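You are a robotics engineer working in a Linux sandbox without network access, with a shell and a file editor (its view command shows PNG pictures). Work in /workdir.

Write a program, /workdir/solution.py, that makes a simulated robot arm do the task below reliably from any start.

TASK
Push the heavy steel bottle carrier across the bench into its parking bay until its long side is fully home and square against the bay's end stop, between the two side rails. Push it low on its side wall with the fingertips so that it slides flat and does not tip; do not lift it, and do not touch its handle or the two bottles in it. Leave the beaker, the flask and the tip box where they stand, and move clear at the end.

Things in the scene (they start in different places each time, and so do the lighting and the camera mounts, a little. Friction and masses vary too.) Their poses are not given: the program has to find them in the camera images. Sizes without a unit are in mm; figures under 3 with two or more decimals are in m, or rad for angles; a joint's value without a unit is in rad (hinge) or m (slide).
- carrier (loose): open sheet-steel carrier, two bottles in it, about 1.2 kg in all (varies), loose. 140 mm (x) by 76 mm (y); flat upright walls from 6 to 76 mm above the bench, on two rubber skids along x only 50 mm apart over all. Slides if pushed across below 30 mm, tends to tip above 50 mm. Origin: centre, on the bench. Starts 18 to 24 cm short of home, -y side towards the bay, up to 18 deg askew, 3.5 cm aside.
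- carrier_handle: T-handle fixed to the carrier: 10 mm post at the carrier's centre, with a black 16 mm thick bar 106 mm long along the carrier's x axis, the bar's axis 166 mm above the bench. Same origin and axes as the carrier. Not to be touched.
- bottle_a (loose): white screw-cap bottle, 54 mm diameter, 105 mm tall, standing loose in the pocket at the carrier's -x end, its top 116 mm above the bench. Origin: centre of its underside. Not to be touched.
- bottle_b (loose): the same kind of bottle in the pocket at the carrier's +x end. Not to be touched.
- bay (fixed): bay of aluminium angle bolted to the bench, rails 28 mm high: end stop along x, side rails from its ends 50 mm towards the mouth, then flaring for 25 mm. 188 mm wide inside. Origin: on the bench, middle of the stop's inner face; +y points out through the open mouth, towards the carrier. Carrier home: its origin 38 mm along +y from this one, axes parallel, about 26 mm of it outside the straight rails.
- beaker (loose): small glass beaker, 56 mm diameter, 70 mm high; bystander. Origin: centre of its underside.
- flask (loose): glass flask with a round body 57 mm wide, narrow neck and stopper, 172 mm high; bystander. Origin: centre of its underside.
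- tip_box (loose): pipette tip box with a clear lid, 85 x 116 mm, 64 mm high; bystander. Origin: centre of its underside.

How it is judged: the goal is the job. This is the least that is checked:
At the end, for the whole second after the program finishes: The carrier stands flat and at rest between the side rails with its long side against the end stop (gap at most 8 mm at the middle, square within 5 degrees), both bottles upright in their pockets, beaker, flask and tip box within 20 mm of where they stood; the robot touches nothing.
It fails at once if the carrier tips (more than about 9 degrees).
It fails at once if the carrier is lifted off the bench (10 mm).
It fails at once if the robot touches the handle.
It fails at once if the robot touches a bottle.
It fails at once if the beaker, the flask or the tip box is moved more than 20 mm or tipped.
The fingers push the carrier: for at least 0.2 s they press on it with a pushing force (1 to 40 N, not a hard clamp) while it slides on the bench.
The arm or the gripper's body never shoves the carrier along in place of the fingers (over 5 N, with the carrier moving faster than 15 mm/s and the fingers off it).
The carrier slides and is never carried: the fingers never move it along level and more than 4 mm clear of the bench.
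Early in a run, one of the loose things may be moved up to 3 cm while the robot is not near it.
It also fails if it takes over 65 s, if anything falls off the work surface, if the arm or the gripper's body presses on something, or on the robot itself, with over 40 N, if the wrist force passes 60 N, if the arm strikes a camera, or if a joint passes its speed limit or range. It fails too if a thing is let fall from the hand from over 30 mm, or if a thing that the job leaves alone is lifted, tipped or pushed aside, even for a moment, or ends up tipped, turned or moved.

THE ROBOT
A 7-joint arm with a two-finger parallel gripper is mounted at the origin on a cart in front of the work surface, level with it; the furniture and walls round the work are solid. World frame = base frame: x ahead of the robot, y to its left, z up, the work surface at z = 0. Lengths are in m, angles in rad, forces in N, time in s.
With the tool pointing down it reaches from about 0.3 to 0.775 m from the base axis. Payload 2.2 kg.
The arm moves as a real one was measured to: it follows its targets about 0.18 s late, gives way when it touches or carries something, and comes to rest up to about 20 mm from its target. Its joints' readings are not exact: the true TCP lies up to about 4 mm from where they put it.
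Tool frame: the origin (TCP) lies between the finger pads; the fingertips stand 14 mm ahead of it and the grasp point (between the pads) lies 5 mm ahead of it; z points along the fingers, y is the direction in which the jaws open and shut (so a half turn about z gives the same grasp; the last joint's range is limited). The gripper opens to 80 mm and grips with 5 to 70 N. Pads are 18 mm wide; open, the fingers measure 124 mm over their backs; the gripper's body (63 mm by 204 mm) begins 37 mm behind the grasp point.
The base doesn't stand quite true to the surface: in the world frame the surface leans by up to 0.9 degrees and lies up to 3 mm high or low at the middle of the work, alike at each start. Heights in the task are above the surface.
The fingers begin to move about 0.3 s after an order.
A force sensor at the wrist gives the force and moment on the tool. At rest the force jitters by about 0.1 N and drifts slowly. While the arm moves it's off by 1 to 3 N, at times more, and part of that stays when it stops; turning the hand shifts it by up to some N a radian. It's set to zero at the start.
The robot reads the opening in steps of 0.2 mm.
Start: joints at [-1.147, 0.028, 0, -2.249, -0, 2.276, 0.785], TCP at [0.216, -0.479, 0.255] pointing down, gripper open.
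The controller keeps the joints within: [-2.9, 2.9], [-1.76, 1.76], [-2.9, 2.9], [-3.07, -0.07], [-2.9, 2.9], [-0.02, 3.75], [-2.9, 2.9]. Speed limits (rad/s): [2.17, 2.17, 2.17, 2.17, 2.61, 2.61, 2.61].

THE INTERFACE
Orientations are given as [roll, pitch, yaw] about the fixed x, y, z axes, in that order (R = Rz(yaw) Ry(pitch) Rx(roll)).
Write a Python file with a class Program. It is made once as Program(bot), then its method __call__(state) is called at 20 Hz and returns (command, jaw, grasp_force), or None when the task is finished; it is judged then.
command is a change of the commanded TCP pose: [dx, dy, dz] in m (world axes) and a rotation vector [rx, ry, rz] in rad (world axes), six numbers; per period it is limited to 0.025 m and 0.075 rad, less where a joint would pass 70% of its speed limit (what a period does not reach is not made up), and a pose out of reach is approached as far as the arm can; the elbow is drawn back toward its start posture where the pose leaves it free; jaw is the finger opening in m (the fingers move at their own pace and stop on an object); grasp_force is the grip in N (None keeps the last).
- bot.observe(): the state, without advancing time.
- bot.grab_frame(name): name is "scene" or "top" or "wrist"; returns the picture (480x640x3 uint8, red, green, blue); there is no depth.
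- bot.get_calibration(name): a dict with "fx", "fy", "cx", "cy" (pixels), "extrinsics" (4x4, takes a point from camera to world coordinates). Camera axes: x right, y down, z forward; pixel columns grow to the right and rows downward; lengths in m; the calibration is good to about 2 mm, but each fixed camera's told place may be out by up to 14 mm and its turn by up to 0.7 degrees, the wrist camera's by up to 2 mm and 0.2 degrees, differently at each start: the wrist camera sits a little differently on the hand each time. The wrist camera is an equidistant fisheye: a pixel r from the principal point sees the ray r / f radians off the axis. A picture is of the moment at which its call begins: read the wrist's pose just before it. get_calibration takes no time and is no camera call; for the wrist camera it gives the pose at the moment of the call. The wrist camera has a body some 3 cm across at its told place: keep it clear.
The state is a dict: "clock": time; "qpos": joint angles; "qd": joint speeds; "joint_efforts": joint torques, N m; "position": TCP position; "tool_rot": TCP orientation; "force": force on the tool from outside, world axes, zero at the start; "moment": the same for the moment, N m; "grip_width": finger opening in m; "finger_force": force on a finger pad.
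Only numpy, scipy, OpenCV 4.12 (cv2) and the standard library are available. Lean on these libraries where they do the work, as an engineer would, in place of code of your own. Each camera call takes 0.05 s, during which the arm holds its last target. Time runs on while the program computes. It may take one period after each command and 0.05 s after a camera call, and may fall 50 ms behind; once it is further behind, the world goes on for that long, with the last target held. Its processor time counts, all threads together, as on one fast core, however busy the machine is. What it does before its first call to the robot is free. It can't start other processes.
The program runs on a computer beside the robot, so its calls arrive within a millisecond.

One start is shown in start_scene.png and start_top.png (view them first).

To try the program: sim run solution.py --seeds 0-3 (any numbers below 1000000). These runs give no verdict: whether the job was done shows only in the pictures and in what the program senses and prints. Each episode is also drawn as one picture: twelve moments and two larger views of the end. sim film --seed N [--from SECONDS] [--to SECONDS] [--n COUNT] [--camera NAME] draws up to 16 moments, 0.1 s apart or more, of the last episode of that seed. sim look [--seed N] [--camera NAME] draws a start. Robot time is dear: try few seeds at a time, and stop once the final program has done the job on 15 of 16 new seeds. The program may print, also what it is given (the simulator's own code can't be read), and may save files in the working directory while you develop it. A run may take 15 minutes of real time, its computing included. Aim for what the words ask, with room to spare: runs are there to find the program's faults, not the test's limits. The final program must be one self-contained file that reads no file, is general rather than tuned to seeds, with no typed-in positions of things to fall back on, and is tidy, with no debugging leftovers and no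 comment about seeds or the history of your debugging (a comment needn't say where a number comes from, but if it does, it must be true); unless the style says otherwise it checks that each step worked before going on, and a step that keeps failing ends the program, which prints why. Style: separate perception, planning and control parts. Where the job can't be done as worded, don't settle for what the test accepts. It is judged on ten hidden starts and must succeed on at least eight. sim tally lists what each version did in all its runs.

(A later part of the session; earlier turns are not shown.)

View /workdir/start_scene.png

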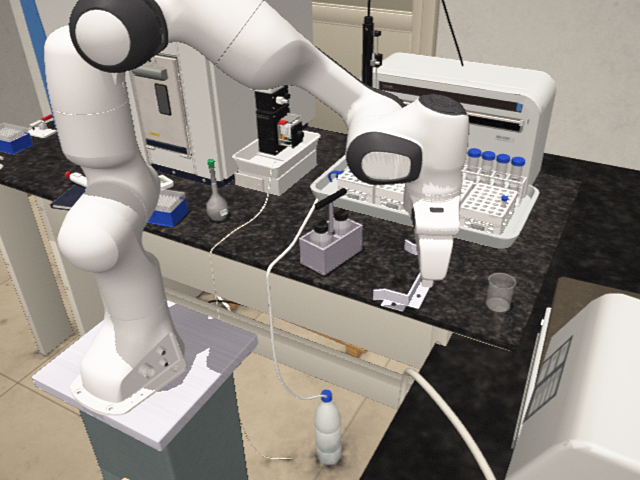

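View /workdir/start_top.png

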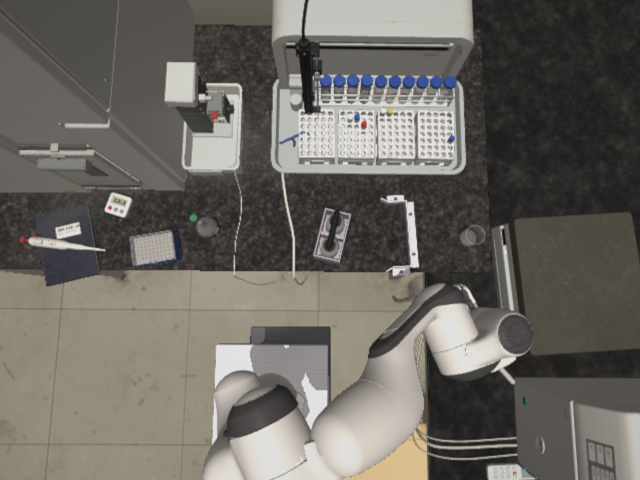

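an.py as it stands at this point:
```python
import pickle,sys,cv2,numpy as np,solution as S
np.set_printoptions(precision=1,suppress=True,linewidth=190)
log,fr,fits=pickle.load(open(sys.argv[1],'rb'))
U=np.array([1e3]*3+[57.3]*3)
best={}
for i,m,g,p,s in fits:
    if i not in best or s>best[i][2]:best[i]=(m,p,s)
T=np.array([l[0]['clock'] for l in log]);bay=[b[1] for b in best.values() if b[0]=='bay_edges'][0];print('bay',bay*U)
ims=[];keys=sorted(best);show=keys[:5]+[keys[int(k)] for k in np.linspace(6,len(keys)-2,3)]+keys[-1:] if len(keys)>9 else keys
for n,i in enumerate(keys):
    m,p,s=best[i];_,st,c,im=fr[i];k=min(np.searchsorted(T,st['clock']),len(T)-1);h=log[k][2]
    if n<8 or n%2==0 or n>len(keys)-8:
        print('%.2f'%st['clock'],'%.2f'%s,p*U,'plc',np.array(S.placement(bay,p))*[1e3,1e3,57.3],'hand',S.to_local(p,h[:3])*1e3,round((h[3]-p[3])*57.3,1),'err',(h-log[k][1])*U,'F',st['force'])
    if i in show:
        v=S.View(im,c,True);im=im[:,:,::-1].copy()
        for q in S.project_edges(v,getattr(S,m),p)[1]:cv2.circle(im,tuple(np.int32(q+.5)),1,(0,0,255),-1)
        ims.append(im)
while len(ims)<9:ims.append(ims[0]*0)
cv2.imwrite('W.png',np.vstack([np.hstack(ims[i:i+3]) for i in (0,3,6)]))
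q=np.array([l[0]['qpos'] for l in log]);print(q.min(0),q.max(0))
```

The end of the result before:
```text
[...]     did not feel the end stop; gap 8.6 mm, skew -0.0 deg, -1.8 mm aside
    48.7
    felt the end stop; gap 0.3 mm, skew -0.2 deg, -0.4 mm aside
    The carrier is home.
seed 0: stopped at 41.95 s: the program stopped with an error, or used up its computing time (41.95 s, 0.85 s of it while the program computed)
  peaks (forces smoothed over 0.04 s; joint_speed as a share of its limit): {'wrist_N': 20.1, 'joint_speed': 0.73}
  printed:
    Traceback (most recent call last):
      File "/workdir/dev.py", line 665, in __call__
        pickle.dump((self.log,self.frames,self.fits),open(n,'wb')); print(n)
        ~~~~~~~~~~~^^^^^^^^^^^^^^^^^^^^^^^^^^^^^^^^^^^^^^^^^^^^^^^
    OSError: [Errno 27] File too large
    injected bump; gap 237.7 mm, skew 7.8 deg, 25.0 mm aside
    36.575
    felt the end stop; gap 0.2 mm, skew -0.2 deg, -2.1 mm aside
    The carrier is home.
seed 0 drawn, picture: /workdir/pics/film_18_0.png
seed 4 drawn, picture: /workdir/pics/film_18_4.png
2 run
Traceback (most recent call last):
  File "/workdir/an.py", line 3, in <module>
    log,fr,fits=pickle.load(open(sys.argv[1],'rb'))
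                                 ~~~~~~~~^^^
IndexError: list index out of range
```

```bash
cd /workdir; sed -n '/^class Perception/,$p' solution.py; sim run solution.py --seeds 100-107
```

```text
class Perception:
    """Takes the pictures and turns them into poses."""

    SEARCH_SPREAD = np.array([0.02, 0.02, 0.004, 0.2, 0.003, 0.003])
    TRACK_SPREAD = np.array([0.003, 0.003, 0.001, 0.03, 0.001, 0.001])
    MIN_SHARE = 0.5

    def __init__(self, bot):
        self.bot = bot

    def view(self, name):
        state, calibration = self.bot.observe(), self.bot.get_calibration(name)
        view = View(self.bot.grab_frame(name), calibration, name == "wrist")
        if name == "wrist":
            view.hide_hand(state)
        return view

    def survey(self):
        """Rough poses of the bay and the carrier."""
        view = self.view("top")
        bay = find_bay_from_top(view)
        return bay, find_carrier_from_top(view, bay)

    def measure(self, name, model, guess, reach, yaw_reach):
        """Search for an object round a guess with the wrist camera."""
        view = self.view("wrist")
        first_reach = max(10, view.pixels_across(0.009, guess[:3]))
        fits = [fit_edges(view, model, start, self.SEARCH_SPREAD, first_reach)
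                for start in [guess] + search_edges(view, model, guess, reach, yaw_reach)]
        pose, share, _ = max(fits, key=lambda fit: fit.share * fit.quality)
        if share < self.MIN_SHARE:
            raise Failure(f"the wrist camera does not show the {name} clearly ({share:.0%} of its edges)")
        return pose

    def track_carrier(self, guess):
        """The carrier's pose close to a good guess, or None if it is not seen there."""
        pose, share, _ = fit_edges(self.view("wrist"), carrier_edges, guess, self.TRACK_SPREAD, 12)
        return pose if share >= self.MIN_SHARE else None


class Tracker:
    """Follows the carrier during a push; between pictures it is taken to move with the hand."""

    def __init__(self, eyes, carrier, hand, clock):
        self.eyes, self.carrier, self.hand = eyes, carrier, hand
        self.seen_at = self.looked_at = clock
        self.touching = False

    def update(self, hand, clock):
        offset = turn(self.carrier[:2] - self.hand[:2], -self.hand[3])
        self.touching = -offset[1] < HALF_WIDTH + 0.003
        if self.touching:
            self.carrier = self.carrier.copy()
            self.carrier[:2] = hand[:2] + turn(offset, hand[3])
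            self.carrier[3] += hand[3] - self.hand[3]
        self.hand = hand
        if clock - self.looked_at > 0.17:
            self.looked_at = clock
            seen = self.eyes.track_carrier(self.carrier)
            if seen is not None:
                self.carrier, self.seen_at = seen, clock
        return self.carrier


# ------------------------------------------------------------------ planning

# Tilting keeps the gripper's body behind the wall. Banking lifts the body's far end over the
# rim of the instrument tray at the back of the bench.
TILT, BANK = np.radians(31), np.radians(12)
PUSH_OPENING, FULL_OPENING = 0.050, 0.080
SIDESTEP = 0.012  # towards the robot and away from the instruments, after a bump
PUSH_HEIGHT = 0.025
TRAVEL_HEIGHT = 0.25
PUSH_SPEED, DOCK_SPEED = 0.030, 0.012
DOCK_ZONE = 0.025
MAX_COURSE, MAX_SIDESLIP, MAX_CURVATURE = np.radians(35), np.radians(17), 9.0
HOME_GAP, HOME_ANGLE = 0.004, np.radians(2.5)


def look_pose(target, behind):
    """Hand pointing down, above the bench and behind a target."""
    return np.r_[to_world(target, [0, behind, 0])[:2], TRAVEL_HEIGHT, target[3], 0, 0]


def wall_pose(carrier, along, standoff, height):
    """Hand in its pushing attitude, facing the carrier's rear wall."""
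    return np.r_[to_world(carrier, [along, HALF_WIDTH + standoff, height]), carrier[3], TILT, BANK]


def placement(bay, carrier):
    """The carrier's distance aside of the bay's axis, its gap to the stop, and its skew."""
    aside, gap, _ = to_local(bay, to_world(carrier, [0, -HALF_WIDTH, 0]))
    return aside, gap, carrier[3] - bay[3]


def is_home(bay, carrier):
    aside, gap, skew = placement(bay, carrier)
    return abs(aside) < BAY_HALF_WIDTH - HALF_LENGTH + 0.003 and gap < HOME_GAP and abs(skew) < HOME_ANGLE


def steer(aside, skew, remaining):
    """Sideslip angle and curvature that bring the carrier square onto the bay's axis.

    Both are limited so that the push's line of action stays between the two fingertips.
    """
    course = np.clip(np.arctan(-aside / 0.05), -MAX_COURSE, MAX_COURSE)
    course *= np.clip((remaining - 0.02) / 0.04, 0, 1)
    heading = 0.45 * course * np.clip((remaining - 0.04) / 0.04, 0, 1)
    return (np.clip(course - skew, -MAX_SIDESLIP, MAX_SIDESLIP),
            np.clip((heading - skew) / 0.02, -MAX_CURVATURE, MAX_CURVATURE))


def push_speed(moved, gap):
    """Slow while the carrier breaks free and while it docks."""
    return min(np.interp(moved, [0.003, 0.03], [DOCK_SPEED, PUSH_SPEED]),
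               np.interp(gap, [0.018, 0.04], [DOCK_SPEED, PUSH_SPEED]))


def climb_rate(upward_force, rise):
    """Vertical speed that keeps the fingertips bearing lightly down on the wall, near their level.

    The pads grip the wall, so holding a fixed height could lever the rear skid off the bench.
    """
    return 0.002 * (upward_force - 1.0) + 2.5 * (np.clip(rise, -0.002, 0.003) - rise)


def advance(hand, centre, distance, sideslip, curvature):
    """The hand's pose after taking a carrier centred at centre one step along."""
    pose, angle = hand.copy(), curvature * distance
    pose[:2] = centre + turn(hand[:2] - centre, angle) + turn([0, -distance], hand[3] + sideslip)
    pose[3] += angle
    return pose


# ------------------------------------------------------------------- control

class Arm:
    """Makes the hand follow a reference pose; its motions are generators of commands."""

    TIP = np.array([-0.009, 0.0, 0.014])
    POINTING_DOWN = Rotation.from_matrix([[0, 1, 0], [1, 0, 0], [0, 0, -1]])
    LAG, GAIN = 0.22, 2.5
    BUMP_FORCE, DRIFT_PER_RADIAN = 12.0, 8.0

    def __init__(self, bot):
        self.bot = bot
        self.jaw = FULL_OPENING
        self.reference = self.pose()
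        self.expected = self.reference.copy()
        self.clock = bot.observe()["clock"]
        self.period = 0.05

    def pose(self):
        state = self.bot.observe()
        tool = Rotation.from_euler("xyz", state["tool_rot"])
        yaw, bank, tilt = (tool * self.POINTING_DOWN.inv()).as_euler("ZYX")
        return np.r_[state["position"] + tool.apply(self.TIP), yaw, -tilt, -bank]

    def force(self):
        return np.asarray(self.bot.observe()["force"])

    def _tcp(self, pose):
        tool = Rotation.from_euler("ZYX", [pose[3], -pose[5], -pose[4]]) * self.POINTING_DOWN
        return pose[:3] - tool.apply(self.TIP), tool

    def _change(self, start, end):
        (p0, r0), (p1, r1) = self._tcp(start), self._tcp(end)
        return np.r_[p1 - p0, (r1 * r0.inv()).as_rotvec()]

    def step(self, reference):
        """One command: the reference's change, plus integral action on the arm's offset."""
        now = self.bot.observe()["clock"]
        elapsed, self.clock = now - self.clock, now
        self.period = np.clip(elapsed, 0.05, 0.15)
        self.expected += (self.reference - self.expected) * (1 - np.exp(-elapsed / self.LAG))
        command = self._change(self.reference, reference)
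        command += self.GAIN * min(self.period, 0.1) * self._change(self.pose(), self.expected)
        self.reference = reference.copy()
        return command, self.jaw, 40.0

    def give_way(self):
        """Accept the hand's offset along the push and in height, so that no force winds up there."""
        error = self.pose() - self.expected
        along = turn([0, 1], self.reference[3])
        shift = np.r_[along * (along @ error[:2]), error[2], 0, 0, 0]
        self.reference, self.expected = self.reference + shift, self.expected + shift

    def move(self, goal, speed=0.2, tolerance=0.006):
        """Move through free space and settle at the goal."""
        start, rest_force = self.reference.copy(), self.force()
        span = goal - start
        count = int(20 * max(1.5 * np.linalg.norm(span[:3]) / speed, 1.5 * np.abs(span[3:]).max(), 0.5))
        force_limit = self.BUMP_FORCE + self.DRIFT_PER_RADIAN * np.linalg.norm(span[3:])
        for i in range(1, count + 50):
            u = min(i / count, 1)
            yield self.step(start + span * u * u * (3 - 2 * u))
            if np.linalg.norm(self.force() - rest_force) > force_limit:
                yield from self._recoil(start)
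                raise Bump("the hand bumped into something")
            error = self.pose() - goal
            miss = max(np.linalg.norm(error[:3]), 0.15 * np.abs(error[3:]).max())
            if i > count + 4 and miss < tolerance:
                return
        if miss > tolerance + 0.005:
            raise Failure(f"the arm stays {1000 * miss:.0f} mm from its goal")

    def _recoil(self, towards):
        back = towards - self.reference
        back *= min(1, 0.04 / (np.linalg.norm(back[:3]) + 1e-9)) / 8
        for _ in range(8):
            yield self.step(self.reference + back)

    def release(self, distance):
        """Draw the fingertips straight back from the wall they press on."""
        goal = self.reference.copy()
        goal[:2] = self.pose()[:2] + turn([0, distance], goal[3])
        for reference in np.linspace(self.reference, goal, 16)[1:]:
            yield self.step(reference)
        yield from self.move(goal)


class Program:
    ATTEMPTS = 3
    LAST_START, LAST_PUSH = 41.0, 55.0
    DOCK_FORCE, JAM_FORCE = 8.0, 28.0

    def __init__(self, bot):
        self.bot = bot
        self.eyes = Perception(bot)
        self.arm = Arm(bot)
        self.steps = self.run()

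    def __call__(self, state):
        return next(self.steps, None)

    def run(self):
        try:
            yield from self.park_carrier()
        except Failure as failure:
            print(f"Giving up: {failure}.")

    def park_carrier(self):
        rough_bay, carrier = self.eyes.survey()
        yield from self.arm.move(look_pose(rough_bay, 0.06))
        bay = yield from self.look("bay", bay_edges, rough_bay, 0.045, 0.08)
        carrier[:4] += bay[:4] - rough_bay[:4]
        yield from self.arm.move(look_pose(carrier, 0.04))
        carrier = yield from self.look("carrier", carrier_edges, carrier, 0.045, 0.24)
        along = 0.0
        for _ in range(self.ATTEMPTS):
            try:
                carrier = yield from self.approach(carrier, along)
                carrier, outcome = yield from self.push(bay, carrier)
            except Failure as failure:
                outcome = str(failure)
                if isinstance(failure, Bump):
                    along = -SIDESTEP
            yield from self.withdraw()
            yield from self.arm.move(look_pose(carrier, 0.02))
            carrier = yield from self.look("carrier", carrier_edges, carrier, 0.036, 0.16)
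            aside, gap, skew = placement(bay, carrier)
            print(f"{outcome}; gap {1000 * gap:.1f} mm, skew {np.degrees(skew):.1f} deg, {1000 * aside:.1f} mm aside")
            if is_home(bay, carrier) or self.bot.observe()["clock"] > self.LAST_START:
                break
        yield from self.arm.move(look_pose(carrier, 0.12) + [0, 0, 0.05, 0, 0, 0], tolerance=0.015)
        if not is_home(bay, carrier):
            raise Failure("the carrier is not home and there are no tries left")
        print("The carrier is home.")

    def look(self, name, model, guess, reach, yaw_reach):
        """Measure an object, trying again from slightly shifted viewpoints."""
        for shift in ([0.02, 0.02], [-0.04, 0.0]):
            try:
                return self.eyes.measure(name, model, guess, reach, yaw_reach)
            except Failure:
                yield from self.arm.move(self.arm.reference + np.r_[shift, 0, 0, 0, 0])
        return self.eyes.measure(name, model, guess, reach, yaw_reach)

    def approach(self, carrier, along):
        """Come down behind the carrier in stages, measuring it afresh at each."""
        yield from self.arm.move(wall_pose(carrier, along, 0.05, 0.2), tolerance=0.015)
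        yield from self.arm.move(wall_pose(carrier, along, 0.05, 0.10))
        carrier = self.eyes.measure("carrier", carrier_edges, carrier, 0.036, 0.16)
        self.arm.jaw = PUSH_OPENING
        yield from self.arm.move(wall_pose(carrier, along, 0.025, PUSH_HEIGHT + 0.018), speed=0.08, tolerance=0.003)
        carrier = self.eyes.measure("carrier", carrier_edges, carrier, 0.009, 0.04)
        yield from self.arm.move(wall_pose(carrier, along, 0.008, PUSH_HEIGHT), speed=0.04, tolerance=0.002)
        return carrier

    def push(self, bay, carrier):
        """Push and steer until the carrier meets resistance; returns its last pose and the reason."""
        arm, tracker = self.arm, Tracker(self.eyes, carrier, self.arm.pose(), self.arm.clock)
        rest_force, start, level = arm.force(), carrier[:2], arm.reference[2]
        drag, loaded = [], False
        while True:
            hand = arm.pose()
            force = arm.force() - rest_force
            resistance = turn(force, -hand[3])[1]
            carrier = tracker.update(hand, arm.clock)
            gap = placement(bay, carrier)[1]
            offset = turn(carrier[:2] - hand[:2], -hand[3])
            moved = np.linalg.norm(carrier[:2] - start)
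            loaded = loaded or (tracker.touching and resistance > 2.0) or moved > 0.003
            if moved > 0.005 and gap > DOCK_ZONE:
                drag.append(resistance)

            if gap < DOCK_ZONE and resistance > (np.median(drag[-30:]) if drag else 10.0) + self.DOCK_FORCE:
                return carrier, "felt the end stop"
            if np.linalg.norm(force) > self.JAM_FORCE:
                return carrier, "met too much resistance"
            if gap < -DOCK_ZONE or arm.clock > self.LAST_PUSH:
                return carrier, "did not feel the end stop"
            if arm.clock - tracker.seen_at > 1.5:
                return carrier, "lost sight of the carrier"
            if abs(offset[0]) > 0.025:
                return carrier, "the fingers slipped along the wall"

            if loaded:
                arm.give_way()
            centre = arm.reference[:2] + turn(offset, arm.reference[3])
            aside = turn(centre - bay[:2], -bay[3])[0]
            steering = np.array(steer(aside, arm.reference[3] - bay[3], gap)) * np.clip(moved / 0.006 - 0.3, 0, 1)
            reference = advance(arm.reference, centre, push_speed(moved, gap) * arm.period, *steering)
            if loaded:
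                reference[2] += climb_rate(force[2], hand[2] - level) * arm.period
            yield arm.step(reference)

    def withdraw(self):
        """Back off the wall, then rise above the handle."""
        yield from self.arm.release(0.03)
        self.arm.jaw = FULL_OPENING
        above = self.arm.reference.copy()
        above[2] = TRAVEL_HEIGHT - 0.03
        yield from self.arm.move(above, tolerance=0.015)
seed 100: ran (28.52 s, 0.57 s of it while the program computed)
  peaks (forces smoothed over 0.04 s; joint_speed as a share of its limit): {'wrist_N': 16.45, 'joint_speed': 0.71}
  printed:
    felt the end stop; gap 0.9 mm, skew -0.2 deg, 0.3 mm aside
    The carrier is home.
seed 101: ran (30.92 s, 0.67 s of it while the program computed)
  peaks (forces smoothed over 0.04 s; joint_speed as a share of its limit): {'wrist_N': 29.61, 'joint_speed': 0.72}
  printed:
    met too much resistance; gap 0.2 mm, skew 0.1 deg, -3.7 mm aside
    The carrier is home.
seed 102: ran (31.86 s, 0.61 s of it while the program computed)
  peaks (forces smoothed over 0.04 s; joint_speed as a share of its limit): {'wrist_N': 16.67, 'joint_speed': 0.72}
  printed:
    felt the end stop; gap -0.0 mm, skew -0.4 deg, -0.7 mm aside
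    The carrier is home.
seed 103: ran (31.26 s, 0.56 s of it while the program computed)
  peaks (forces smoothed over 0.04 s; joint_speed as a share of its limit): {'wrist_N': 15.04, 'joint_speed': 0.73}
  printed:
    felt the end stop; gap -0.1 mm, skew -0.3 deg, -1.2 mm aside
    The carrier is home.
seed 104: ran (30.53 s, 0.58 s of it while the program computed)
  peaks (forces smoothed over 0.04 s; joint_speed as a share of its limit): {'wrist_N': 18.51, 'joint_speed': 0.71}
  printed:
    felt the end stop; gap 0.0 mm, skew -0.3 deg, -1.0 mm aside
    The carrier is home.
seed 105: ran (31.35 s, 0.6 s of it while the program computed)
  peaks (forces smoothed over 0.04 s; joint_speed as a share of its limit): {'wrist_N': 17.41, 'joint_speed': 0.72}
  printed:
    felt the end stop; gap -0.1 mm, skew -0.3 deg, -1.8 mm aside
    The carrier is home.
seed 106: ran (29.08 s, 0.58 s of it while the program computed)
  peaks (forces smoothed over 0.04 s; joint_speed as a share of its limit): {'wrist_N': 21.61, 'joint_speed': 0.71}
  printed:
    felt the end stop; gap 1.4 mm, skew -1.0 deg, -2.3 mm aside
    The carrier is home.
seed 107: ran (33.67 s, 0.57 s of it while the program computed)
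  peaks (forces smoothed over 0.04 s; joint_speed as a share of its limit): {'wrist_N': 15.95, 'joint_speed': 0.73}
  printed:
    felt the end stop; gap 0.2 mm, skew -0.2 deg, -2.9 mm aside
    The carrier is home.
seed 100 drawn, picture: /workdir/pics/film_26_100.png
seed 101 drawn, picture: /workdir/pics/film_26_101.png
seed 102 drawn, picture: /workdir/pics/film_26_102.png
seed 103 drawn, picture: /workdir/pics/film_26_103.png
seed 104 drawn, picture: /workdir/pics/film_26_104.png
seed 105 drawn, picture: /workdir/pics/film_26_105.png
seed 106 drawn, picture: /workdir/pics/film_26_106.png
seed 107 drawn, picture: /workdir/pics/film_26_107.png
8 run
```

```bash
cd /workdir; rm -f rec/*; cat solution.py tail.py > dev.py; sim run dev.py --seeds 101,106 | tee out.txt; for f in $(grep -o 'rec/.*pkl' out.txt|tac); do python3 an.py $f; done
```

View /workdir/W.png

```text
seed 101: ran (31.03 s, 0.68 s of it while the program computed)
  peaks (forces smoothed over 0.04 s; joint_speed as a share of its limit): {'wrist_N': 29.11, 'joint_speed': 0.72}
  printed:
    met too much resistance; gap 0.3 mm, skew 0.0 deg, -3.8 mm aside
    The carrier is home.
    rec/1760.pkl
seed 106: ran (29.1 s, 0.6 s of it while the program computed)
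  peaks (forces smoothed over 0.04 s; joint_speed as a share of its limit): {'wrist_N': 21.36, 'joint_speed': 0.71}
  printed:
    felt the end stop; gap 1.3 mm, skew -1.0 deg, -2.5 mm aside
    The carrier is home.
    rec/1759.pkl
seed 101 drawn, picture: /workdir/pics/film_28_101.png
seed 106 drawn, picture: /workdir/pics/film_28_106.png
2 run
bay [ 501.4 -474.5    4.8   -2.3    0.1   -0.2]
4.43 0.98 [ 501.4 -474.5    4.8   -2.3    0.1   -0.2] plc [ -0. -38.   0.] hand [  2.1  57.7 245. ] 1.3 err [-1.3 -1.1 -0.4 -1.   0.1 -0.1] F [-0.7 -5.   0.4]
6.88 0.99 [ 541.  -246.5    1.2  -13.2    0.1   -0.4] plc [ 23.3 192.  -10.9] hand [-12.9  31.8 248.5] -0.4 err [-4.7 -3.5 -0.5  0.2  0.   0.1] F [-1.4 -4.9  0.4]
9.30 0.69 [ 544.5 -239.2    1.2  -13.6    0.    -0.3] plc [ 26.2 199.5 -11.3] hand [-0.2 81.4 95.2] 0.9 err [ 2.4  0.6 -4.5  0.4 -0.2 -0.4] F [-1.5 -3.6  1.3]
10.78 0.98 [ 543.5 -238.7    0.7  -14.1   -0.    -0.3] plc [ 24.9 200.  -11.8] hand [-1.2 63.  43.4] 0.5 err [-1.7  0.7 -0.1  0.1  0.  -0.1] F [-0.8 -4.3  1. ]
12.18 0.96 [ 543.1 -238.3    0.7  -14.2   -0.    -0.3] plc [ 24.5 200.5 -11.9] hand [ 1.4 47.3 25.3] 0.0 err [ 2.1  3.6  0.2 -0.1  0.1  0.2] F [-1.4 -3.8  1.4]
12.38 0.98 [ 543.3 -238.3    0.6  -14.1   -0.    -0.3] plc [ 24.7 200.4 -11.8] hand [ 2.1 45.5 26.3] -0.3 err [ 2.9  4.   1.2 -0.3  0.1  0.4] F [-1.2 -3.8  0.9]
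12.57 0.97 [ 543.3 -238.3    0.6  -14.    -0.    -0.3] plc [ 24.8 200.4 -11.8] hand [ 2.5 41.5 26.4] -0.5 err [ 3.   2.4  1.3 -0.5  0.1  0.6] F [-1.2 -4.   1.2]
12.78 0.97 [ 543.4 -238.4    0.5  -13.9   -0.    -0.3] plc [ 24.9 200.4 -11.7] hand [ 2.4 38.5 25.4] -0.8 err [ 2.7  1.8  0.2 -0.7  0.   0.7] F [-1.1 -3.5  1.6]
12.97 0.95 [ 543.3 -238.5    0.5  -13.9   -0.    -0.3] plc [ 24.8 200.3 -11.6] hand [ 2.8 38.3 25.4] -0.8 err [ 3.5  3.7  0.1 -0.6 -0.   0.7] F [-2.  -2.4  2.1]
13.38 0.95 [ 543.3 -238.5    0.5  -13.9   -0.    -0.2] plc [ 24.8 200.2 -11.6] hand [ 2.8 37.3 25.3] -0.1 err [ 3.3  3.1 -0.6  0.1 -0.1  0.3] F [-1.9  0.3  3.5]
13.78 0.97 [ 543.1 -238.6    0.5  -13.8   -0.    -0.2] plc [ 24.7 200.1 -11.5] hand [ 2.7 36.9 25.5] 0.2 err [ 3.   3.2 -0.8  0.4 -0.3  0.1] F [-0.7  1.6  3. ]
14.18 0.97 [ 543.  -238.7    0.5  -13.8   -0.1   -0.2] plc [ 24.6 200.  -11.5] hand [ 2.5 36.8 25.7] 0.2 err [ 2.8  3.3  0.1  0.5 -0.4  0.2] F [1.4 3.1 0.9]
14.57 0.97 [ 541.9 -241.3    0.5  -14.9   -0.1   -0.2] plc [ 22.9 197.6 -12.6] hand [ 2.3 36.5 25.7] 0.9 err [ 2.8  2.9  0.7  0.1 -0.3  0.3] F [2.7 3.2 1.4]
14.97 0.95 [ 539.8 -245.2    0.5  -15.3   -0.1   -0.2] plc [ 20.7 193.6 -13. ] hand [ 2.4 36.4 25.7] 1.1 err [ 2.8  3.1  0.3  0.  -0.   0.2] F [2.9 3.9 1.8]
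15.38 0.95 [ 536.3 -251.4    0.6  -15.4   -0.1   -0.2] plc [ 17.4 187.3 -13.1] hand [ 2.4 36.4 25.6] 1.1 err [ 2.9  3.9  0.2 -0.   0.   0.1] F [3.  3.8 1.9]
15.78 0.95 [ 532.4 -258.4    0.6  -15.2   -0.1   -0.2] plc [ 13.9 180.1 -12.9] hand [ 2.4 36.4 25.6] 1.1 err [ 3.3  5.2  0.  -0.4 -0.1  0. ] F [3.  4.4 2.5]
16.18 0.97 [ 526.9 -268.3    0.6  -14.6   -0.1   -0.2] plc [  9.2 169.9 -12.4] hand [ 2.5 36.4 25.6] 0.9 err [ 2.7  6.9 -0.1 -1.2 -0.4 -0.1] F [3.4 3.7 2.3]
16.57 0.97 [ 521.3 -280.2    0.6  -13.4   -0.1   -0.2] plc [  4.8 157.6 -11.1] hand [ 2.7 36.4 25.6] 1.2 err [ 1.5  7.8 -0.3 -1.3 -0.3 -0. ] F [2.2 5.1 3. ]
16.98 0.97 [ 516.8 -293.2    0.7  -11.6   -0.1   -0.2] plc [  2.1 144.2  -9.3] hand [ 2.9 36.3 25.5] 1.2 err [ 0.3  8.1 -0.5 -1.   0.  -0.1] F [1.1 4.9 2.9]
17.38 0.98 [ 513.9 -306.1    0.7  -10.    -0.1   -0.2] plc [  0.6 131.1  -7.8] hand [ 3.1 36.3 25.6] 1.3 err [-0.   8.2 -0.5 -0.9  0.2 -0.2] F [0.2 4.8 2.6]
17.77 0.98 [ 511.5 -319.     0.7   -8.4   -0.1   -0.2] plc [ -0.2 118.   -6.1] hand [ 3.1 36.3 25.6] 1.0 err [-0.6  8.2 -0.3 -0.8  0.  -0.2] F [1.1 4.7 2.3]
18.18 0.97 [ 508.3 -331.9    0.7   -7.    -0.1   -0.2] plc [ -1.9 104.8  -4.7] hand [ 3.1 36.3 25.7] 0.6 err [-2.3  8.6 -0.  -0.7 -0.3 -0.2] F [0.9 4.4 2. ]
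18.57 0.97 [ 506.5 -344.6    0.8   -6.5   -0.1   -0.2] plc [-2.9 92.  -4.2] hand [ 3.3 36.2 25.6] 0.9 err [-2.3  8.4 -0.1 -0.6 -0.2 -0.2] F [-1.   5.2  2.8]
18.98 0.94 [ 506.5 -359.5    0.9   -5.7   -0.1   -0.2] plc [-1.8 77.1 -3.4] hand [ 3.4 36.3 25.6] 1.0 err [-1.1  8.1 -0.4 -0.3  0.1 -0.2] F [-1.9  5.1  3. ]
19.38 0.95 [ 506.9 -374.5    1.    -4.7   -0.1   -0.2] plc [-0.1 62.2 -2.4] hand [ 3.4 36.1 25.6] 0.9 err [ 0.3  8.  -0.1 -0.1  0.1 -0.2] F [-1.4  4.9  2.1]
19.77 0.97 [ 507.1 -388.4    1.    -4.1   -0.1   -0.2] plc [ 1.  48.3 -1.9] hand [ 3.4 36.1 25.6] 0.8 err [ 1.4  8.  -0.1 -0.3 -0.  -0. ] F [-1.3  4.7  2.6]
20.18 0.93 [ 506.8 -402.5    1.1   -3.5   -0.1   -0.2] plc [ 1.7 34.1 -1.2] hand [ 3.4 36.1 25.6] 0.6 err [ 1.6  7.6 -0.2 -0.2 -0.   0. ] F [-0.9  4.8  2.1]
20.38 0.93 [ 506.4 -409.5    1.2   -3.2   -0.1   -0.2] plc [ 1.8 27.1 -0.9] hand [ 3.4 36.  25.6] 0.5 err [ 1.4  6.5  0.1 -0.1  0.   0. ] F [-0.1  4.7  1.8]
20.57 0.89 [ 506.  -415.4    1.2   -3.1   -0.1   -0.2] plc [ 1.7 21.2 -0.8] hand [ 3.3 36.  25.6] 0.5 err [ 1.1  5.4  0.1 -0.   0.1  0. ] F [-0.2  4.8  2.1]
20.77 0.90 [ 505.8 -419.7    1.2   -3.    -0.1   -0.2] plc [ 1.7 16.9 -0.7] hand [ 3.3 36.1 25.6] 0.4 err [ 0.9  4.3  0.  -0.   0.1 -0. ] F [-0.5  5.2  2.2]
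20.98 0.85 [ 505.5 -423.     1.2   -3.    -0.1   -0.2] plc [ 1.6 13.6 -0.7] hand [ 3.3 36.1 25.6] 0.4 err [ 0.8  3.7  0.1 -0.   0.1 -0. ] F [-0.7  5.1  2. ]
21.18 0.85 [ 505.3 -425.9    1.2   -2.9   -0.1   -0.2] plc [ 1.5 10.7 -0.6] hand [ 3.3 36.1 25.6] 0.4 err [ 0.7  3.5  0.1 -0.   0.  -0. ] F [-0.   5.   2.1]
21.38 0.87 [ 505.3 -426.3    1.3   -2.8   -0.1   -0.2] plc [ 1.6 10.2 -0.5] hand [ 3.6 35.7 25.4] 0.4 err [ 0.9  3.9 -0.9  0.1 -0.  -0. ] F [-5.4 12.2  6.4]
26.57 0.98 [ 501.1 -435.1    2.4   -3.3    0.    -0.6] plc [-2.5  1.3 -1. ] hand [  6.4  23.  244.5] 0.6 err [ 2.8 -3.5 -3.3  0.1  0.7  0.7] F [-0.8 -5.5  0.3]
[-1.1  0.  -0.8 -2.3 -1.   2.1 -1.5] [ 0.2  0.8  0.2 -1.7  0.1  3.2  0.8]
bay [ 500.5 -447.     4.9    0.1    0.1   -0.2]
4.47 0.98 [ 500.5 -447.     4.9    0.1    0.1   -0.2] plc [  0. -38.   0.] hand [  6.5  62.7 245. ] 1.3 err [-1.3 -1.  -0.3 -1.   0.1 -0.1] F [ 1.1 -6.1 -0.1]
7.19 1.00 [ 483.2 -171.8    0.9   -4.8    0.    -0.4] plc [-20.1 237.3  -4.9] hand [ -9.   34.7 249.5] 0.4 err [-1.3 -5.5  0.2  0.1  0.1  0.1] F [ 0.6 -6.1  0.3]
10.29 0.90 [ 484.7 -160.1    4.2   -4.9   -0.3   -0.5] plc [-18.6 249.1  -4.9] hand [ 4.7 75.7 99.4] 0.3 err [ 4.6 -0.8  2.7  0.3  0.2  0.2] F [ 0.9 -5.7  1.9]
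11.72 0.98 [ 484.7 -163.6    1.    -5.    -0.3   -0.5] plc [-18.7 245.6  -5.1] hand [-0.7 66.8 43.6] 0.1 err [-0.1  0.3 -2.6 -0.1 -0.  -0.3] F [ 0.2 -6.4  1.8]
13.32 0.90 [ 484.2 -163.4    0.8   -4.9   -0.3   -0.5] plc [-19.2 245.8  -5. ] hand [ 1.5 47.  25.8] 0.1 err [1.2 3.5 0.7 0.2 0.1 0.1] F [ 0.7 -5.8  1.8]
13.52 0.91 [ 484.2 -163.5    0.7   -4.9   -0.3   -0.5] plc [-19.1 245.7  -5. ] hand [ 1.7 45.  26.3] -0.1 err [1.4 3.7 1.  0.  0.1 0.2] F [ 0.4 -6.3  2. ]
13.72 0.88 [ 484.3 -163.5    0.7   -4.9   -0.3   -0.4] plc [-19.  245.7  -5. ] hand [ 1.3 41.6 26. ] -0.4 err [ 1.   2.7  0.8 -0.3 -0.   0.2] F [ 0.4 -6.   1.8]
13.92 0.87 [ 484.3 -163.6    0.7   -4.7   -0.3   -0.4] plc [-18.9 245.6  -4.8] hand [ 0.9 38.8 25.3] -0.7 err [ 0.5  2.4  0.1 -0.4 -0.1  0.2] F [ 0.4 -6.1  1.8]
14.12 0.87 [ 484.3 -163.6    0.7   -4.8   -0.3   -0.4] plc [-19.  245.6  -4.9] hand [ 1.  38.3 25.2] -0.4 err [ 0.9  4.3  0.  -0.2 -0.2  0.3] F [ 0.3 -4.8  2.2]
14.52 0.90 [ 484.3 -163.7    0.6   -4.8   -0.3   -0.4] plc [-19.  245.5  -4.9] hand [ 1.3 37.7 25.1] -0.2 err [ 1.   3.8 -0.3  0.  -0.3  0.3] F [-1.5 -2.1  3.5]
14.92 0.85 [ 484.2 -163.8    0.7   -4.7   -0.4   -0.4] plc [-19.1 245.4  -4.8] hand [ 1.6 37.4 25. ] -0.3 err [ 1.1  3.8 -0.9  0.  -0.3  0.3] F [-2.9  0.5  4.4]
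15.32 0.87 [ 484.2 -164.     0.7   -4.8   -0.4   -0.4] plc [-19.1 245.2  -4.9] hand [ 1.4 37.3 25. ] -0.2 err [ 1.1  3.7 -1.   0.  -0.4  0.4] F [-1.6  1.8  3.8]
15.72 0.87 [ 484.  -166.3    0.7   -5.3   -0.4   -0.4] plc [-19.6 242.9  -5.4] hand [ 1.1 37.3 25.3] 0.2 err [ 1.1  3.3  0.1 -0.1 -0.4  0.4] F [1.9 2.2 1.4]
16.12 0.90 [ 483.  -170.9    0.8   -5.1   -0.4   -0.4] plc [-20.4 238.3  -5.1] hand [ 1.4 37.  25.2] 0.3 err [ 0.8  3.9  0.5 -1.5 -0.3  0.1] F [1.3 2.7 2.5]
16.52 0.90 [ 483.8 -179.2    0.7   -2.9   -0.4   -0.4] plc [-18.3 229.9  -3. ] hand [ 1.5 37.3 25. ] 1.4 err [ 0.7  4.1 -0.2 -1.6  0.2 -0.2] F [0.1 2.3 2.7]
16.92 0.82 [ 484.7 -188.6    0.7    1.2   -0.4   -0.4] plc [-14.7 220.4   1.1] hand [ 1.6 37.2 24.9] 1.1 err [-1.8  6.1  0.2 -0.6  0.4 -0.7] F [0.6 1.8 1.8]
17.32 0.85 [ 484.8 -192.2    0.6    2.7   -0.4   -0.4] plc [-13.5 216.9   2.6] hand [ 1.7 37.4 24.9] 1.2 err [-3.8  7.9 -2.4 -0.6 -0.5 -0.3] F [-2.1  6.1  6.8]
17.72 0.84 [ 487.3 -213.1    1.9    3.7   -0.4   -0.4] plc [-10.5 196.    3.6] hand [ 1.8 37.2 25.3] 0.2 err [-4.9  7.2  0.4 -0.8  0.2 -0.1] F [-0.1  1.6  0.9]
18.12 0.89 [ 490.3 -225.6    0.8    2.9   -0.4   -0.4] plc [ -8.  183.5   2.9] hand [ 1.9 37.3 25.1] 0.5 err [-3.3  8.   0.5 -0.6  0.   0.3] F [-1.3  2.1  1.8]
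18.52 0.90 [ 494.  -238.5    0.9    2.6   -0.4   -0.4] plc [ -4.5 170.5   2.5] hand [ 2.  37.1 25. ] 0.7 err [-1.   8.1 -0.  -0.2 -0.1  0.4] F [-1.5  2.4  2.7]
18.92 0.87 [ 497.5 -252.3    1.1    3.1   -0.4   -0.4] plc [ -0.6 156.7   3. ] hand [ 1.9 37.  24.9] 0.5 err [ 0.5  8.2 -0.   0.6  0.1  0.1] F [-0.7  2.6  2.4]
19.32 0.87 [ 499.9 -266.7    1.     3.1   -0.4   -0.4] plc [  1.6 142.4   3. ] hand [ 1.7 37.2 25. ] 0.2 err [1.4 8.2 0.2 1.  0.2 0.1] F [0.4 2.7 2.2]
19.72 0.84 [ 500.6 -280.8    1.1    2.4   -0.4   -0.4] plc [  2.  128.2   2.3] hand [ 1.7 37.2 25. ] 0.1 err [1.6 8.2 0.4 0.7 0.2 0.1] F [0.6 2.9 2. ]
20.12 0.85 [ 500.5 -294.4    1.2    1.7   -0.4   -0.4] plc [  1.3 114.6   1.6] hand [ 1.7 37.2 25. ] -0.0 err [1.2 8.2 0.3 0.4 0.  0.1] F [1.3 3.2 3. ]
20.52 0.87 [ 499.9 -308.     1.4    1.3   -0.4   -0.4] plc [  0.4 101.    1.2] hand [ 1.8 37.  24.9] -0.1 err [ 0.4  8.2  0.   0.2 -0.   0. ] F [1.6 3.6 2.4]
20.92 0.85 [ 499.6 -321.8    1.4    0.9   -0.4   -0.4] plc [-0.1 87.2  0.9] hand [ 1.7 37.2 25. ] -0.1 err [-0.1  8.2 -0.1  0.1 -0.  -0. ] F [1.1 3.2 3.1]
21.32 0.84 [ 499.5 -335.4    1.5    0.7   -0.4   -0.4] plc [-0.4 73.6  0.6] hand [ 1.8 37.1 24.9] -0.0 err [-0.3  8.2 -0.1  0.  -0.1 -0. ] F [0.7 2.8 3.2]
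21.72 0.77 [ 501.3 -346.     3.     0.5   -0.4   -0.4] plc [ 1.3 63.   0.4] hand [ 0.2 34.  23.4] -0.0 err [-0.1  8.2 -0.3  0.  -0.1 -0. ] F [0.6 3.7 3. ]
22.12 0.77 [ 504.5 -354.1    5.9    0.3   -0.4   -0.4] plc [ 4.2 54.9  0.2] hand [-2.7 28.3 20.6] -0.0 err [ 0.5  8.1 -0.5  0.1 -0.  -0. ] F [1.  3.6 3.4]
22.52 0.72 [ 507.7 -361.9    9.     0.1   -0.4   -0.4] plc [ 7.4 47.1  0. ] hand [-6.  22.2 17.6] -0.1 err [ 1.2  8.2 -0.3  0.1 -0.1 -0. ] F [0.6 3.6 3.1]
22.92 0.70 [ 510.9 -369.2   12.2   -0.    -0.4   -0.4] plc [10.5 39.8 -0.1] hand [-9.8 15.7 14.5] -0.0 err [ 1.5  8.  -0.2 -0.  -0.1  0. ] F [1.6 2.9 3.2]
23.12 0.64 [ 512.4 -372.9   13.9    0.3   -0.4   -0.4] plc [12.2 36.1  0.2] hand [-11.8  12.4  12.9] -0.4 err [ 1.3  7.5 -0.2 -0.  -0.   0. ] F [1.8 2.7 2.3]
23.32 0.64 [ 512.5 -374.2   14.6    0.5   -0.4   -0.4] plc [12.4 34.7  0.4] hand [-12.3  10.9  12. ] -0.3 err [ 1.3  8.5 -0.7  0.2 -0.4  0.1] F [-0.2  6.8  4. ]
23.52 0.63 [ 512.4 -374.5   14.8    0.5   -0.4   -0.4] plc [12.3 34.4  0.4] hand [-12.2  10.9  11.8] -0.2 err [ 1.7  8.3 -1.1  0.3 -0.7  0.1] F [-2.1 10.3  5.6]
23.72 0.64 [ 512.  -374.5   15.     0.7   -0.4   -0.4] plc [12.  34.5  0.6] hand [-11.8  10.6  11.5] -0.4 err [ 1.9  8.2 -2.   0.3 -0.9  0.1] F [-2.3 12.3  5.7]
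23.92 0.64 [ 511.8 -374.7   15.1    0.7   -0.4   -0.4] plc [11.8 34.2  0.6] hand [-11.7  10.5  11.5] -0.3 err [ 2.2  8.2 -2.5  0.4 -1.   0.1] F [-4.2 16.6  6.7]
24.12 0.64 [ 512.1 -375.2   15.     0.7   -0.4   -0.4] plc [12.1 33.7  0.6] hand [-12.1  10.9  11.6] -0.3 err [ 2.4  8.2 -2.8  0.4 -1.1  0.1] F [-4.8 19.8  7.1]
28.67 0.90 [ 496.6 -408.7    3.6    0.1   -0.2   -0.5] plc [-3.8  0.3  0. ] hand [ 19.2  48.1 248.1] 1.0 err [ 2.9 -3.3  1.4  0.4  1.9  0.4] F [ 2.2 -6.8 -0.1]
[-1.1 -0.1 -0.3 -2.5 -1.6  2.1 -1.4] [ 0.1  0.7  0.3 -1.8  0.   3.   0.8]
```

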